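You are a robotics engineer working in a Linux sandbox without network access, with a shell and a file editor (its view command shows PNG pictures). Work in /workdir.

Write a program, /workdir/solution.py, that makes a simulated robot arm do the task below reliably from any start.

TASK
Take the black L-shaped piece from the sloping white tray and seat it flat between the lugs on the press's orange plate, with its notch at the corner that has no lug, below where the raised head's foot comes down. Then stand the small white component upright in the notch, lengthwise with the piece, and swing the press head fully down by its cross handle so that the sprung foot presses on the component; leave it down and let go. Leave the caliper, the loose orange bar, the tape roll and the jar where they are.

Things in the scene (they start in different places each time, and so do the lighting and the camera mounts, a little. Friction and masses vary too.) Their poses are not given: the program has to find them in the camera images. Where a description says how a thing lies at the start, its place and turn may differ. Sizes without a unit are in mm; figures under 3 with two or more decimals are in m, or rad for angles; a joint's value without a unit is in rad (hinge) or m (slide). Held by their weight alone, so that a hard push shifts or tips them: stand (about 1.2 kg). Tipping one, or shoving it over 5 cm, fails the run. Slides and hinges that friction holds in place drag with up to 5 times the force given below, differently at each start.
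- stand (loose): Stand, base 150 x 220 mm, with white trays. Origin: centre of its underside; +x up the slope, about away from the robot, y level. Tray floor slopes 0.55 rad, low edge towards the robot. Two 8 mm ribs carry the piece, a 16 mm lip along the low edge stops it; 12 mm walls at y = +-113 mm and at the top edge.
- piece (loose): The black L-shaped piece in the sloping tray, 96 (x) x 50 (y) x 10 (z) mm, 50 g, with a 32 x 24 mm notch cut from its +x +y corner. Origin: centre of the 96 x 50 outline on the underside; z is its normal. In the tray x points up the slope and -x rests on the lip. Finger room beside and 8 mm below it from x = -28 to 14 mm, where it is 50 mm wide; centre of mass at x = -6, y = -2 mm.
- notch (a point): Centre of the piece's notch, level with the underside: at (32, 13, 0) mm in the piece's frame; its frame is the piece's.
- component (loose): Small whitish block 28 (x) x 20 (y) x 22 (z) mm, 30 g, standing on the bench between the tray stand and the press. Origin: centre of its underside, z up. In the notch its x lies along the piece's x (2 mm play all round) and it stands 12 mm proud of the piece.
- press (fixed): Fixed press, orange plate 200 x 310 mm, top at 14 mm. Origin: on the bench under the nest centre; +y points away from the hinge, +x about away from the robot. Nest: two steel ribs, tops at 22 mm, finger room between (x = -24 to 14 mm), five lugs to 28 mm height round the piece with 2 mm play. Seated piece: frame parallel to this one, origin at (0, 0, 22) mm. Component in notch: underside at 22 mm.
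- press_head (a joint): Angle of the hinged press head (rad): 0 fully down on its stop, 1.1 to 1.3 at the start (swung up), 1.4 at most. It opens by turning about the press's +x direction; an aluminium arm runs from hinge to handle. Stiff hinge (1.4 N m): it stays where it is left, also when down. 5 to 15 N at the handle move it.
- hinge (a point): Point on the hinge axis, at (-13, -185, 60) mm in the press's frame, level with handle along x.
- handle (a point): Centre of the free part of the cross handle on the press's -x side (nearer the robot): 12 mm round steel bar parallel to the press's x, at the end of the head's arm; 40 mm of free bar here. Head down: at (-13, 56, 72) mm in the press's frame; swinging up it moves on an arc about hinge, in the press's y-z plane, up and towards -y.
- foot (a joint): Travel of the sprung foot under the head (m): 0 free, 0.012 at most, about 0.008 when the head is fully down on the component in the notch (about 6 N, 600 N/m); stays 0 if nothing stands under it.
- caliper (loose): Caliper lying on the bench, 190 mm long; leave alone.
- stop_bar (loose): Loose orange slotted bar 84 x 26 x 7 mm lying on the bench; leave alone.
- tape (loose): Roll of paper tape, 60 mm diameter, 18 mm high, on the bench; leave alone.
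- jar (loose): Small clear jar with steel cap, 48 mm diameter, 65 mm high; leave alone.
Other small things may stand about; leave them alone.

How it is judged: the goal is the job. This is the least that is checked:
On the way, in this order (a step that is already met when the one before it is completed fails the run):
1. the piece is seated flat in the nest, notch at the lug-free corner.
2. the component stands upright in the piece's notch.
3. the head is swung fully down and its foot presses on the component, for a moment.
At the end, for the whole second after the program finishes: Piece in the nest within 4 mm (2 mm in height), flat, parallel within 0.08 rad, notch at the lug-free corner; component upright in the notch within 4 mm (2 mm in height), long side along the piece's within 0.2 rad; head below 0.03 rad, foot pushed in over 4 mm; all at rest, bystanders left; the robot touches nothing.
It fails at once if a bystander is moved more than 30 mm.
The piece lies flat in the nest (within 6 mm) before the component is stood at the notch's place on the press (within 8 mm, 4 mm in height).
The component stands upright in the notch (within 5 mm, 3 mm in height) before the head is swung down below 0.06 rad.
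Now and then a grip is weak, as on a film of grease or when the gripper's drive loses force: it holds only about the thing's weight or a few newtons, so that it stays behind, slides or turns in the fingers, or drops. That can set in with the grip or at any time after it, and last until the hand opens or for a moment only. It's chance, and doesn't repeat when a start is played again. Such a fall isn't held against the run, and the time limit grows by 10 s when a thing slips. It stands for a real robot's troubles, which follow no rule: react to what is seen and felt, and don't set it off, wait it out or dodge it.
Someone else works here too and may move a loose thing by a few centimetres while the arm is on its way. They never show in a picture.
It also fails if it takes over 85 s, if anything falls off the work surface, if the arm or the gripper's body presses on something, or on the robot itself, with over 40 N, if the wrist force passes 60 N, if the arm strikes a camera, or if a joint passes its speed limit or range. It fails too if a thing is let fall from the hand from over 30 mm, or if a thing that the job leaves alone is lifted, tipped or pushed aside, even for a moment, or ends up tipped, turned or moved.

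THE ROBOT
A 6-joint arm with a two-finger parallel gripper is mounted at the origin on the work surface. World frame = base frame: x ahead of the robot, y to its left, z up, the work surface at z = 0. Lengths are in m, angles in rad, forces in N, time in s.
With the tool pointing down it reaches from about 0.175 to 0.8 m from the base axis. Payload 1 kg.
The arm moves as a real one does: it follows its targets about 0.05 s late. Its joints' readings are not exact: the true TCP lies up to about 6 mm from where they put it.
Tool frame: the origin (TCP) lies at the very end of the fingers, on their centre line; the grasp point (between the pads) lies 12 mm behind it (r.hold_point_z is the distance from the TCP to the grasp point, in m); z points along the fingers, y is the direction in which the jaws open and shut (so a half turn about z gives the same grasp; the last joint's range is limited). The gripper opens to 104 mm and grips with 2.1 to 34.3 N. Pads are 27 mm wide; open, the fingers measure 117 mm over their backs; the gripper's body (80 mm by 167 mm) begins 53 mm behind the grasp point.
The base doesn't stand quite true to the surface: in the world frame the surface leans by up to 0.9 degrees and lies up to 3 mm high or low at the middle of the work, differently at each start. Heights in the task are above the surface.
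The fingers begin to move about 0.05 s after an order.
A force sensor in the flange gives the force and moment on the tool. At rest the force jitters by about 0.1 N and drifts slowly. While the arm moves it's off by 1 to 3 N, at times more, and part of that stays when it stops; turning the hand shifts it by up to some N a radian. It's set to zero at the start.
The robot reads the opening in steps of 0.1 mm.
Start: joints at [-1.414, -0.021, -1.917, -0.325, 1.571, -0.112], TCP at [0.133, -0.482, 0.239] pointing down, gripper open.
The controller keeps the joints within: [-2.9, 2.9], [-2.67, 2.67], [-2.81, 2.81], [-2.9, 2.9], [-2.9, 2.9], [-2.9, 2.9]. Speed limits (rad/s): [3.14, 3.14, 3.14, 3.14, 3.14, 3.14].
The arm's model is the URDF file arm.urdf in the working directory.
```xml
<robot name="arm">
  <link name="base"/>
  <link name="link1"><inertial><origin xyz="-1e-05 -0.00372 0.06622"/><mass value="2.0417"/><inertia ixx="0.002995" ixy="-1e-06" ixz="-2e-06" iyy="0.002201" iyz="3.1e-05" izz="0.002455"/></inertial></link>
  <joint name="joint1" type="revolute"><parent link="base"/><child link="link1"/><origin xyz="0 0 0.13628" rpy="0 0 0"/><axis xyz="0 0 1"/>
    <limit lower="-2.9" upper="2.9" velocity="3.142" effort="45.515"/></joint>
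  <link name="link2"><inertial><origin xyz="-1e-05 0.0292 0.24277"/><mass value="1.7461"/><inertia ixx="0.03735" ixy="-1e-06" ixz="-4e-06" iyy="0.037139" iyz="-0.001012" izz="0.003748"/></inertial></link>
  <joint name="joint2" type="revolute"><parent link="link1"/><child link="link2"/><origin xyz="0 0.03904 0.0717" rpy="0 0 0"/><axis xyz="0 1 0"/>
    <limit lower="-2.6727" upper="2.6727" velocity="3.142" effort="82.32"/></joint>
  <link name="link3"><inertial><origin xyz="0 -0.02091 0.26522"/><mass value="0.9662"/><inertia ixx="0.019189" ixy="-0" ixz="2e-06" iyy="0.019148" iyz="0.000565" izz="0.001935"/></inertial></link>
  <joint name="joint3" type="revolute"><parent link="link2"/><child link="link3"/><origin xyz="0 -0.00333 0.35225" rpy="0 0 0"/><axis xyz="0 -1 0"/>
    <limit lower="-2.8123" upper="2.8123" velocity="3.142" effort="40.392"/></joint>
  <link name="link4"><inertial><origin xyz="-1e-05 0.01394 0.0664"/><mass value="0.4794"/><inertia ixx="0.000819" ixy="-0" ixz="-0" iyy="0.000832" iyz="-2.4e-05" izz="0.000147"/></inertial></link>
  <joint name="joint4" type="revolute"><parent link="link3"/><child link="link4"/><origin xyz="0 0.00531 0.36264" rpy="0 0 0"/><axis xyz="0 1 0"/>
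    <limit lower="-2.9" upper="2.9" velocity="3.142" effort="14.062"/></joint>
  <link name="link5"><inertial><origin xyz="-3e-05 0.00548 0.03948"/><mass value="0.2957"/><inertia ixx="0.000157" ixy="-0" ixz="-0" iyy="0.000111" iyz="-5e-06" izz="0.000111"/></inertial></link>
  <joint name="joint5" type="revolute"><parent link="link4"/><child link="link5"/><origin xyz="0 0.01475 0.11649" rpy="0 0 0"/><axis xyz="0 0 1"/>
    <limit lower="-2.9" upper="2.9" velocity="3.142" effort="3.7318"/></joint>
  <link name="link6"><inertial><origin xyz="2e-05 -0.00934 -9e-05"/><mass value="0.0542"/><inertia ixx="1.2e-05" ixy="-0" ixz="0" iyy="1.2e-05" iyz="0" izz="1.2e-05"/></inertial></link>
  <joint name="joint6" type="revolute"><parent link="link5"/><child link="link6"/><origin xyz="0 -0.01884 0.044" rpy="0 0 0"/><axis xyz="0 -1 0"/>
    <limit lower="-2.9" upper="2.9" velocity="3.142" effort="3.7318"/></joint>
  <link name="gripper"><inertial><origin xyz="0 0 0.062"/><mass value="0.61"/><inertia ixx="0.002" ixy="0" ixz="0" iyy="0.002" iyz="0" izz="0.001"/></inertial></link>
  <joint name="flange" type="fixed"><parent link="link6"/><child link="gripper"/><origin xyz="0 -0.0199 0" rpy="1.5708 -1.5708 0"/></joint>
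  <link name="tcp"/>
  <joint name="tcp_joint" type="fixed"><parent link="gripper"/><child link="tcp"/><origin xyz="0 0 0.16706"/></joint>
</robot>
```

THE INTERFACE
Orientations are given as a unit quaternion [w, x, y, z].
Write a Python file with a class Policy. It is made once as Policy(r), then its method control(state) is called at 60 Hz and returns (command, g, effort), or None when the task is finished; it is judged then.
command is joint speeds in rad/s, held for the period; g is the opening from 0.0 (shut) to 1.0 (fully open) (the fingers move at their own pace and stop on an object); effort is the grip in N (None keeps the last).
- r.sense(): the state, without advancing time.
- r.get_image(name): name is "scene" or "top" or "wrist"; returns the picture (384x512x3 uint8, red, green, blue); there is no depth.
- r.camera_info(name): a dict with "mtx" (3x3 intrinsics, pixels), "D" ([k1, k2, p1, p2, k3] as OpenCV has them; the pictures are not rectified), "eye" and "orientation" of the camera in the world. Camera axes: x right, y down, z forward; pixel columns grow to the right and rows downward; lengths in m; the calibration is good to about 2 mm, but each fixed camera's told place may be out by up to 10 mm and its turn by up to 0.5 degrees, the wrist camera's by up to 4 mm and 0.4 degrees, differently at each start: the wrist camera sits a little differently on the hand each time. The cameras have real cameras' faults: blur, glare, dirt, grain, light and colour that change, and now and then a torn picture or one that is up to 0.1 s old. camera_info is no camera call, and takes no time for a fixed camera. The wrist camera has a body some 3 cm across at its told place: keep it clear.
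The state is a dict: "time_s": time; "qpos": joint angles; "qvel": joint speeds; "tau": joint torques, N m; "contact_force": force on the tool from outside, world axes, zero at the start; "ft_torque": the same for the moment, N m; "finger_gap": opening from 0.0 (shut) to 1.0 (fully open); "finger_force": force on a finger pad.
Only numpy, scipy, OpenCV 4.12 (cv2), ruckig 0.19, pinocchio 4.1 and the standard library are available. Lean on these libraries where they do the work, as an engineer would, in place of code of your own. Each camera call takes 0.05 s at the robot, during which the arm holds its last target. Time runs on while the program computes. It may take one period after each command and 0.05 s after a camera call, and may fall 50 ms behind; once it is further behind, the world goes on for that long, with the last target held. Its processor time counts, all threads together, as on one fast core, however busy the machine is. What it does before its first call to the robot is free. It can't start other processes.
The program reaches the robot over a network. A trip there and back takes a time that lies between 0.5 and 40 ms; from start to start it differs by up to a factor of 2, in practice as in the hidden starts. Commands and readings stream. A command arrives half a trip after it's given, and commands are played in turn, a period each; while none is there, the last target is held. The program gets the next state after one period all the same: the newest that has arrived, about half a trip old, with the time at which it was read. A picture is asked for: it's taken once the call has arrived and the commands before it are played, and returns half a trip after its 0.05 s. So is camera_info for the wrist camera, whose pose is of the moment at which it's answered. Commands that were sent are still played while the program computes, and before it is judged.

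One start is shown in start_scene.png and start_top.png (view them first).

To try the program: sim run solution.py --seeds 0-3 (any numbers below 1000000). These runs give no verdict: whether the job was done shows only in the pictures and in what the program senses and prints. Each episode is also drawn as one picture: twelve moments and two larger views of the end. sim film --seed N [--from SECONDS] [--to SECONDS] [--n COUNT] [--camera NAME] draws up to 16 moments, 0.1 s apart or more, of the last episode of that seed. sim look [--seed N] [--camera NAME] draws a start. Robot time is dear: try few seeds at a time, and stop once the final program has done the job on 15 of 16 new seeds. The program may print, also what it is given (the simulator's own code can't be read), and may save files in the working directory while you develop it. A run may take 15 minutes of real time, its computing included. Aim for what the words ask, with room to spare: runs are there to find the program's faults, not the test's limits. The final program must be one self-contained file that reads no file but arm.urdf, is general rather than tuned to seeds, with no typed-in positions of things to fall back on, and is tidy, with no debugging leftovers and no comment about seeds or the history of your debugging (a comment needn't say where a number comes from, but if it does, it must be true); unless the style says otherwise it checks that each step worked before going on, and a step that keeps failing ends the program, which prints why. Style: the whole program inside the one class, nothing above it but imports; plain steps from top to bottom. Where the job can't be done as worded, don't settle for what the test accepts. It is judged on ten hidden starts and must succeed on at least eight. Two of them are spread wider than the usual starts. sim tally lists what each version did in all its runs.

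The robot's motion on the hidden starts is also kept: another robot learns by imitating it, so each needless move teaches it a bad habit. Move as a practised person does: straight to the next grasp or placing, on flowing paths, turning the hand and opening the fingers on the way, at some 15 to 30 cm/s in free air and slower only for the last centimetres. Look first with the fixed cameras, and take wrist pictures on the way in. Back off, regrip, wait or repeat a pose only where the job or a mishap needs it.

View /workdir/start_scene.png

View /workdir/start_top.png

```bash
cd /workdir; ls -la; sim --help; cat arm.urdf | head -5; nproc; python --version
```

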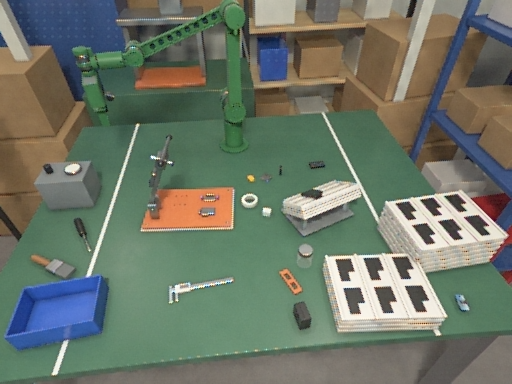

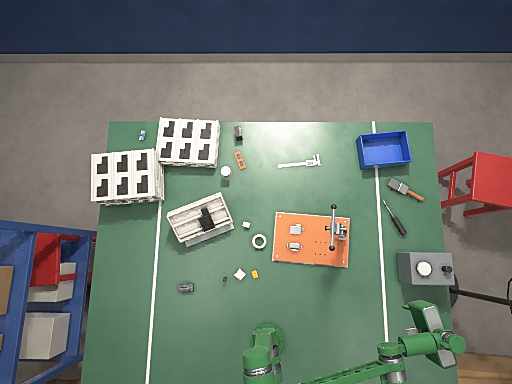

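```text
total 516
drwxr-xr-x  3 agent agent   4096 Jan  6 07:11 .
drwxr-xr-x 23 root  root    4096 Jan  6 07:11 ..
-rw-r--r--  1 agent agent   3043 Jan  1  1970 arm.urdf
drwxr-xr-x  2 agent agent   4096 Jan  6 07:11 pics
-rw-r--r--  1 agent agent 291651 Jan  1  1970 start_scene.png
-rw-r--r--  1 agent agent 216325 Jan  1  1970 start_top.png
usage: sim [-h] {run,look,film,tally} ...

positional arguments:
  {run,look,film,tally}

options:
  -h, --help            show this help message and exit
<robot name="arm">
  <link name="base"/>
  <link name="link1"><inertial><origin xyz="-1e-05 -0.00372 0.06622"/><mass value="2.0417"/><inertia ixx="0.002995" ixy="-1e-06" ixz="-2e-06" iyy="0.002201" iyz="3.1e-05" izz="0.002455"/></inertial></link>
  <joint name="joint1" type="revolute"><parent link="base"/><child link="link1"/><origin xyz="0 0 0.13628" rpy="0 0 0"/><axis xyz="0 0 1"/>
    <limit lower="-2.9" upper="2.9" velocity="3.142" effort="45.515"/></joint>
4
Python 3.13.15
```

```bash
cd /workdir; for c in run look film tally; do sim $c --help; done; ls pics; sim tally; python -c "import matplotlib" ; python -c "import PIL"; pip list 2>/dev/null
```

```bash
cd /workdir; mkdir -p dev; python -c "
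import cv2
a=cv2.imread('start_scene.png');b=cv2.imread('start_top.png')
cv2.imwrite('dev/a.png',cv2.resize(a[120:290,120:380],None,fx=5,fy=5,interpolation=cv2.INTER_CUBIC))
cv2.imwrite('dev/b.png',cv2.resize(b[150:300,150:370],None,fx=6,fy=6,interpolation=cv2.INTER_CUBIC))"
```

View /workdir/dev/a.png

View /workdir/dev/b.png

```text
usage: sim run [-h] [--seeds SEEDS] [--film] program

positional arguments:
  program

options:
  -h, --help     show this help message and exit
  --seeds SEEDS
  --film
usage: sim look [-h] [--seed SEED] [--camera CAMERA]

options:
  -h, --help       show this help message and exit
  --seed SEED
  --camera CAMERA
usage: sim film [-h] [--seed SEED] [--from START] [--to STOP] [--n N]
                [--camera CAMERA]

options:
  -h, --help       show this help message and exit
  --seed SEED
  --from START
  --to STOP
  --n N
  --camera CAMERA
usage: sim tally [-h] [program]

positional arguments:
  program

options:
  -h, --help  show this help message and exit
no runs yet
Traceback (most recent call last):
  File "<string>", line 1, in <module>
    import matplotlib
ModuleNotFoundError: No module named 'matplotlib'
```

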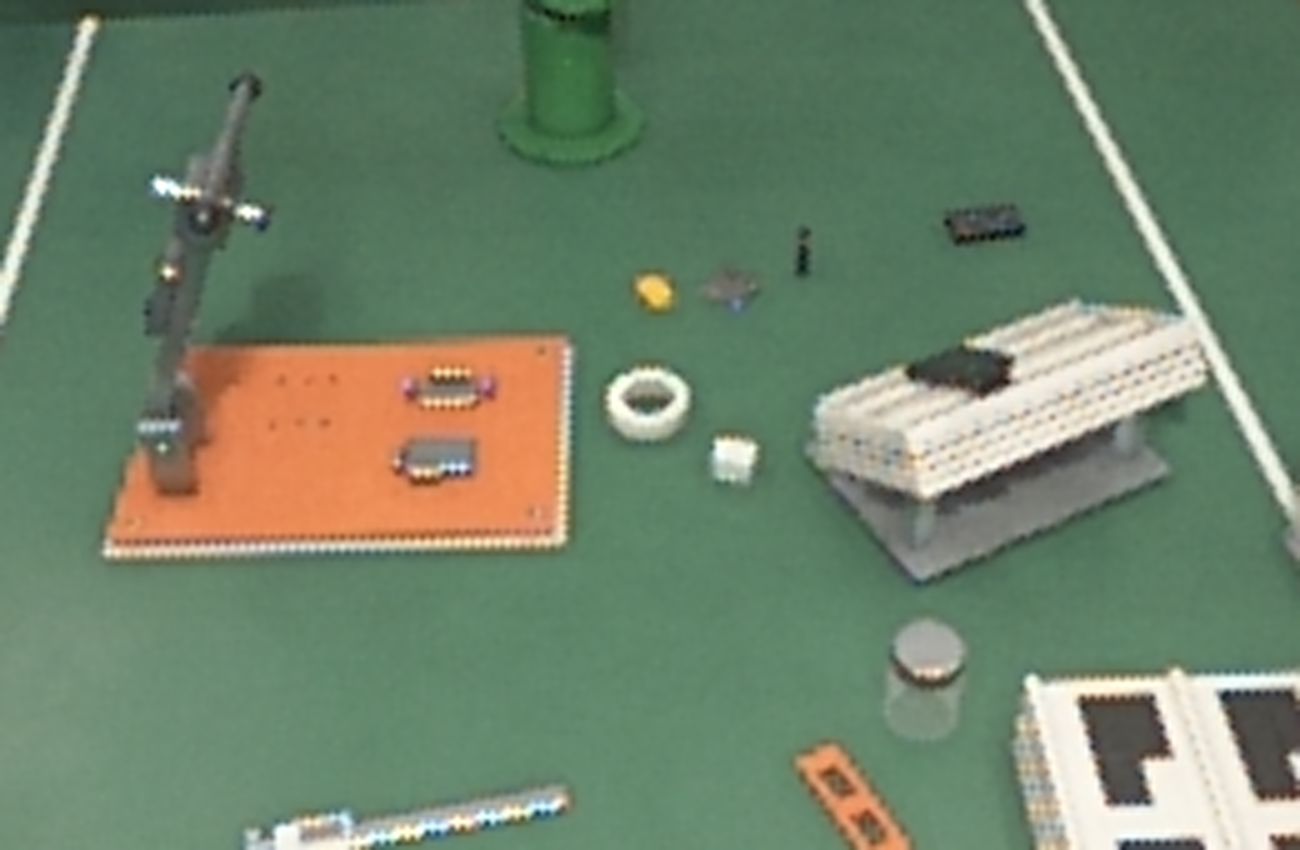

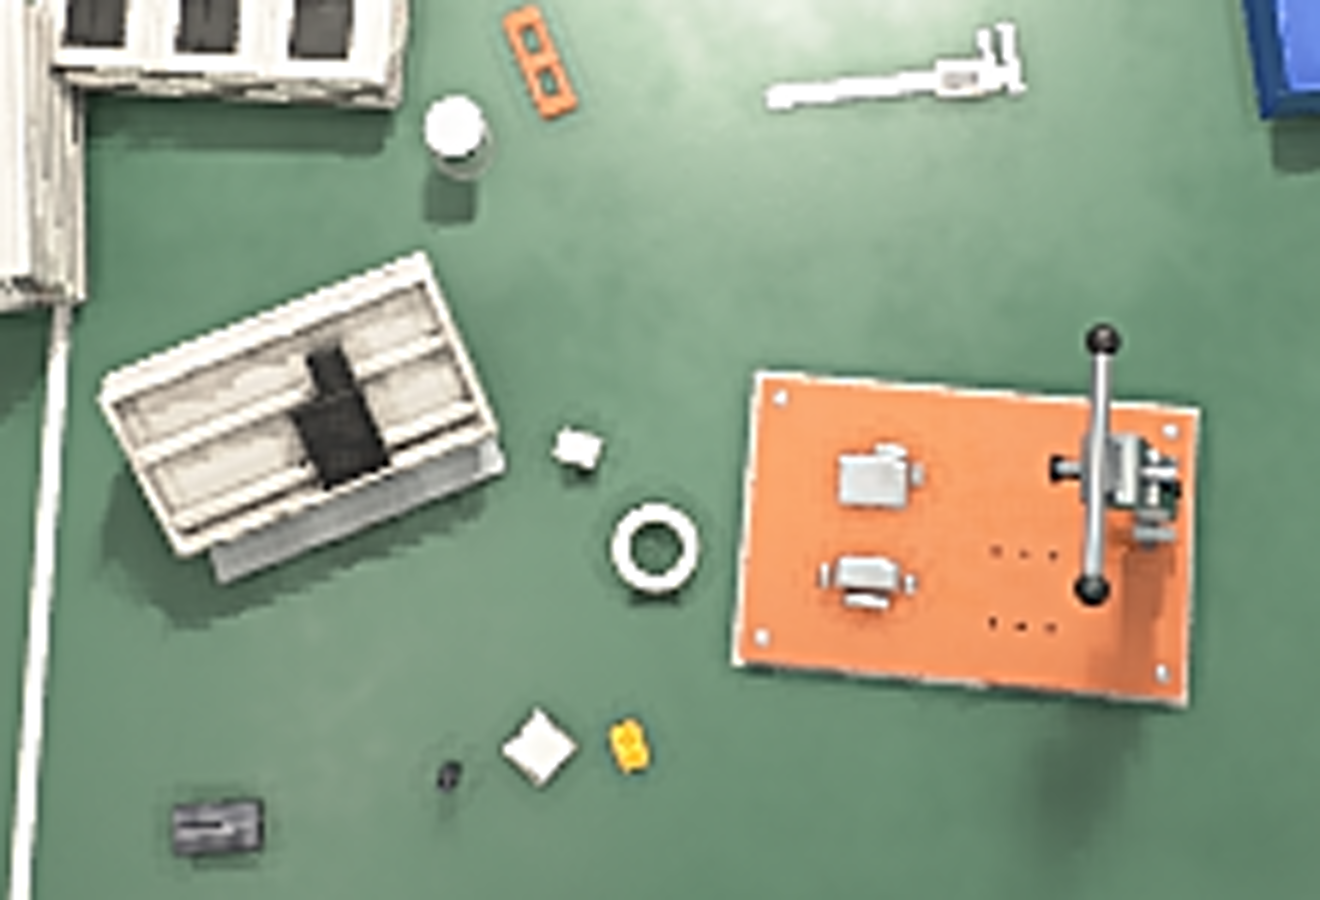

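```bash
cd /workdir; for s in 0 1 2 3 4 5 6 7; do sim look --seed $s --camera top; done; sim look --seed 0 --camera wrist; sim look --seed 0; ls -la pics
```

```text
picture: /workdir/pics/look_1.png
picture: /workdir/pics/look_2.png
picture: /workdir/pics/look_3.png
picture: /workdir/pics/look_4.png
picture: /workdir/pics/look_5.png
picture: /workdir/pics/look_6.png
picture: /workdir/pics/look_7.png
picture: /workdir/pics/look_8.png
picture: /workdir/pics/look_9.png
picture: /workdir/pics/look_10.png
total 2924
drwxr-xr-x 2 agent agent   4096 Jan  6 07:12 .
drwxr-xr-x 4 agent agent   4096 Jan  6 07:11 ..
-rw-r--r-- 1 agent agent 210018 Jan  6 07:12 look_1.png
-rw-r--r-- 1 agent agent 384620 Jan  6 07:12 look_10.png
-rw-r--r-- 1 agent agent 244141 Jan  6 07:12 look_2.png
-rw-r--r-- 1 agent agent 437787 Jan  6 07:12 look_3.png
-rw-r--r-- 1 agent agent 330303 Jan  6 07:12 look_4.png
-rw-r--r-- 1 agent agent 241374 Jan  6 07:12 look_5.png
-rw-r--r-- 1 agent agent 214396 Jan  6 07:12 look_6.png
-rw-r--r-- 1 agent agent 454871 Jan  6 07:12 look_7.png
-rw-r--r-- 1 agent agent 220959 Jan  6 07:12 look_8.png
-rw-r--r-- 1 agent agent 232510 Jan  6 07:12 look_9.png
```

```bash
cd /workdir; python -c "
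import cv2,numpy as np
im=[cv2.imread(f'pics/look_{i}.png') for i in range(1,11)]
print([i.shape for i in im])
c=[cv2.resize(i[100:330,100:420],None,fx=2,fy=2,interpolation=cv2.INTER_CUBIC) for i in im[:8]]
cv2.imwrite('dev/a.png',np.vstack([np.hstack(c[i:i+2]) for i in (0,2,4,6)]))
cv2.imwrite('dev/b.png',np.hstack(im[8:]))"
```

View /workdir/dev/a.png

View /workdir/dev/b.png

```text
[(384, 512, 3), (384, 512, 3), (384, 512, 3), (384, 512, 3), (384, 512, 3), (384, 512, 3), (384, 512, 3), (384, 512, 3), (384, 512, 3), (384, 512, 3)]
```

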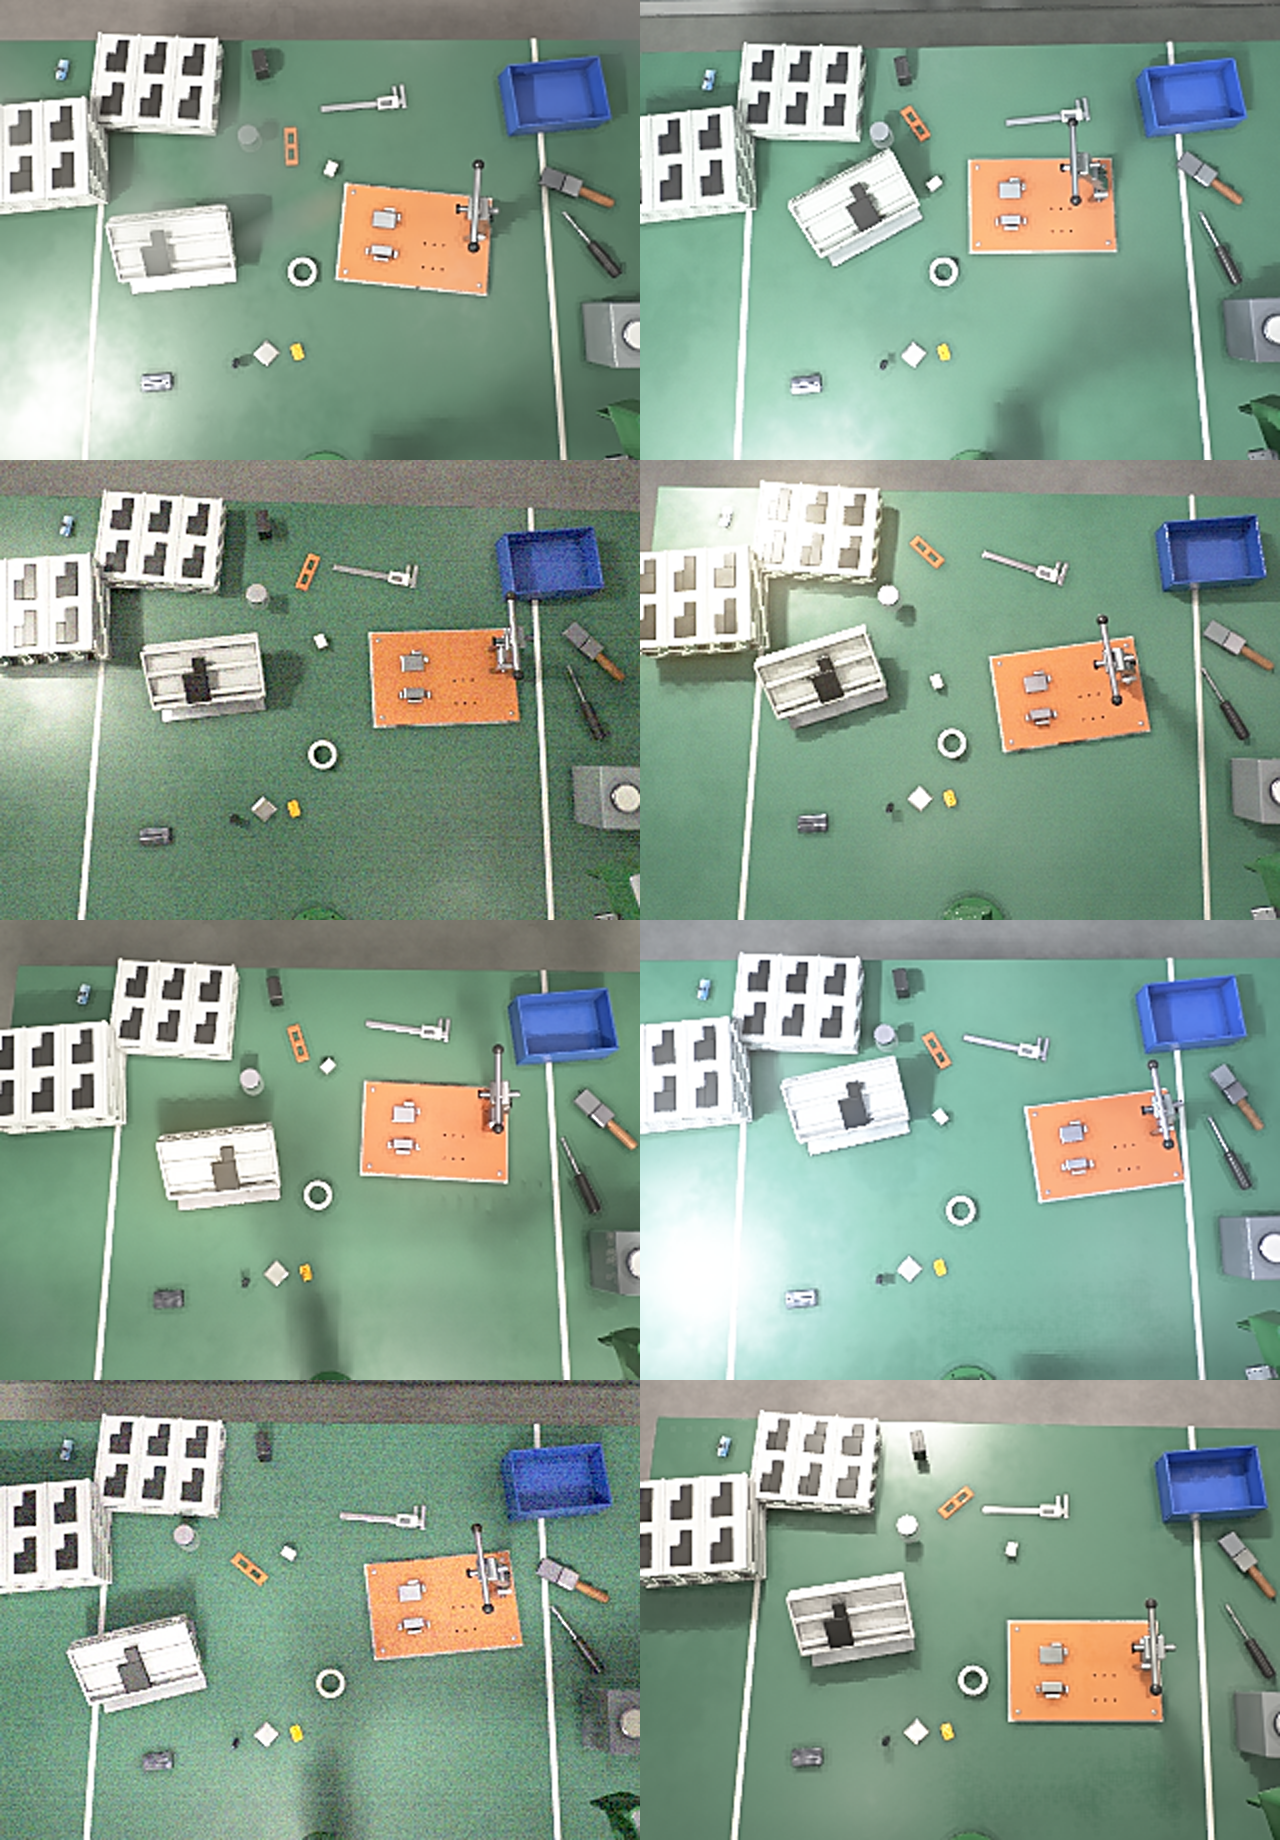

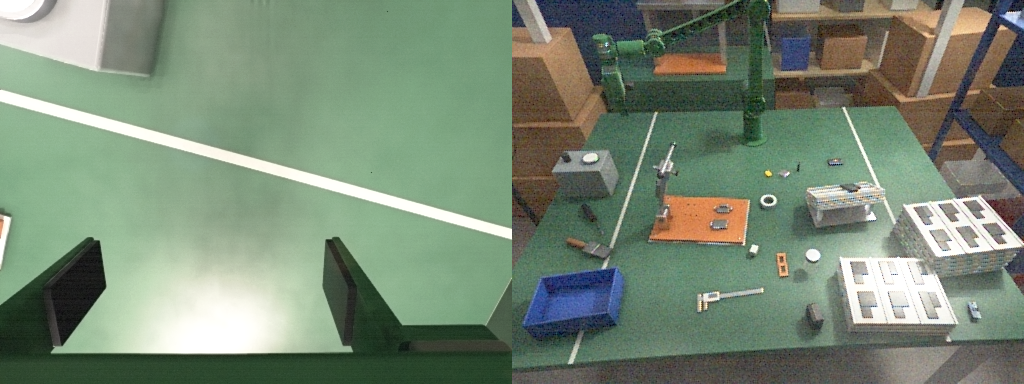

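```bash
cd /workdir; mkdir -p data; cat > dev/probe0.py <<'E'
import numpy as np, pickle, time, os
class Policy:
    def __init__(s,r):
        s.r=r
    def control(s,st):
        r=s.r; d={'st':st}
        for n in ('top','scene','wrist'):
            d[n]=[r.get_image(n) for _ in range(3)]; d[n+'_i']=r.camera_info(n)
        k=len([f for f in os.listdir('/workdir/data') if f.startswith('s_')])
        pickle.dump(d,open(f'/workdir/data/s_{time.time_ns()}.pkl','wb'))
        for n in ('top','scene','wrist'): print(n,{a:np.round(b,4).tolist() for a,b in d[n+'_i'].items()})
        print(st, r.sense()['time_s'], r.hold_point_z, [a for a in dir(r) if a[0]!='_'])
        return None
E
time sim run dev/probe0.py --seeds 0-1; ls data
```

```text
seed 0: ran (2.05 s)
  peaks (forces smoothed over 0.04 s; joint_speed as a share of its limit): {'wrist_N': 0.27, 'joint_speed': 0.0}
  printed:
    top {'mtx': [[305.52, 0.0, 260.46], [0.0, 305.52, 193.34], [0.0, 0.0, 1.0]], 'D': [0.0, 0.0, 0.0, 0.0, 0.0], 'eye': [0.374, -0.0019, 1.3098], 'orientation': [0.0661, -0.7004, 0.708, -0.0618]}
    scene {'mtx': [[330.72, 0.0, 251.74], [0.0, 330.72, 197.9], [0.0, 0.0, 1.0]], 'D': [0.05, 0.0, 0.0, 0.0, 0.0], 'eye': [1.2831, -0.0358, 0.8899], 'orientation': [-0.2875, 0.6692, 0.6339, -0.26]}
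    wrist {'mtx': [[345.0453, 0.0, 255.5], [0.0, 347.0933, 191.5], [0.0, 0.0, 1.0]], 'D': [-0.0659, 0.06, 0.0, 0.0, 0.0], 'eye': [0.1335, -0.5595, 0.3814], 'orientation': [-0.0183, -0.1341, 0.9801, 0.1454]}
    {'time_s': 0.0, 'qpos': array([-1.4117186 , -0.01917589, -1.92030664, -0.32012047,  1.57238747,
           -0.11184264]), 'qvel': array([ 0.00050234, -0.00180129,  0.0025189 , -0.01007021,  0.00119296,
           -0.0002317 ]), 'tau': array([-1.88377219e-02, -8.36354369e+00,  9.13570406e+00, -1.81833657e+00,
           -4.11773624e-03,  1.99640679e-03]), 'contact_force': array([0., 0., 0.]), 'ft_torque': array([-5.75076233e-05, -8.09150632e-04,  4.89463632e-04]), 'finger_force': 0.0, 'finger_gap': 0.9995565837671101} 0.7333 0.0115 ['PlanningError', 'camera_info', 'get_image', 'hold_point_z', 'sense']
seed 1: ran (1.96 s)
  peaks (forces smoothed over 0.04 s; joint_speed as a share of its limit): {'wrist_N': 0.01, 'joint_speed': 0.0}
  printed:
    top {'mtx': [[305.52, 0.0, 260.46], [0.0, 305.52, 193.34], [0.0, 0.0, 1.0]], 'D': [0.0, 0.0, 0.0, 0.0, 0.0], 'eye': [0.3677, 0.0222, 1.3275], 'orientation': [0.0643, -0.6971, 0.7114, -0.0612]}
    scene {'mtx': [[330.72, 0.0, 251.74], [0.0, 330.72, 197.9], [0.0, 0.0, 1.0]], 'D': [0.05, 0.0, 0.0, 0.0, 0.0], 'eye': [1.2979, -0.0479, 0.8365], 'orientation': [-0.3014, 0.6773, 0.6151, -0.2684]}
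    wrist {'mtx': [[345.0453, 0.0, 255.5], [0.0, 347.0933, 191.5], [0.0, 0.0, 1.0]], 'D': [-0.0659, 0.06, 0.0, 0.0, 0.0], 'eye': [0.1309, -0.5598, 0.3822], 'orientation': [-0.0196, -0.1319, 0.9804, 0.1447]}
    {'time_s': 0.0, 'qpos': array([-1.41593668, -0.02055634, -1.92028279, -0.3202156 ,  1.569043  ,
           -0.11204406]), 'qvel': array([ 2.06142212e-04, -1.27304229e-04, -6.15268324e-04,  7.21232879e-05,
            8.45548506e-04,  2.43810439e-04]), 'tau': array([ 1.40427111e-01, -1.04984579e+01,  9.11923747e+00, -1.81643597e+00,
            3.35523524e-02,  4.79328285e-03]), 'contact_force': array([0., 0., 0.]), 'ft_torque': array([0.00937852, 0.00625198, 0.00353393]), 'finger_force': 0.0, 'finger_gap': 0.9995565837671101} 0.65 0.0115 ['PlanningError', 'camera_info', 'get_image', 'hold_point_z', 'sense']
2 run
s_1799219600928745820.pkl
s_1799219601757976196.pkl

real	0m11.996s
user	0m0.041s
sys	0m0.018s
```

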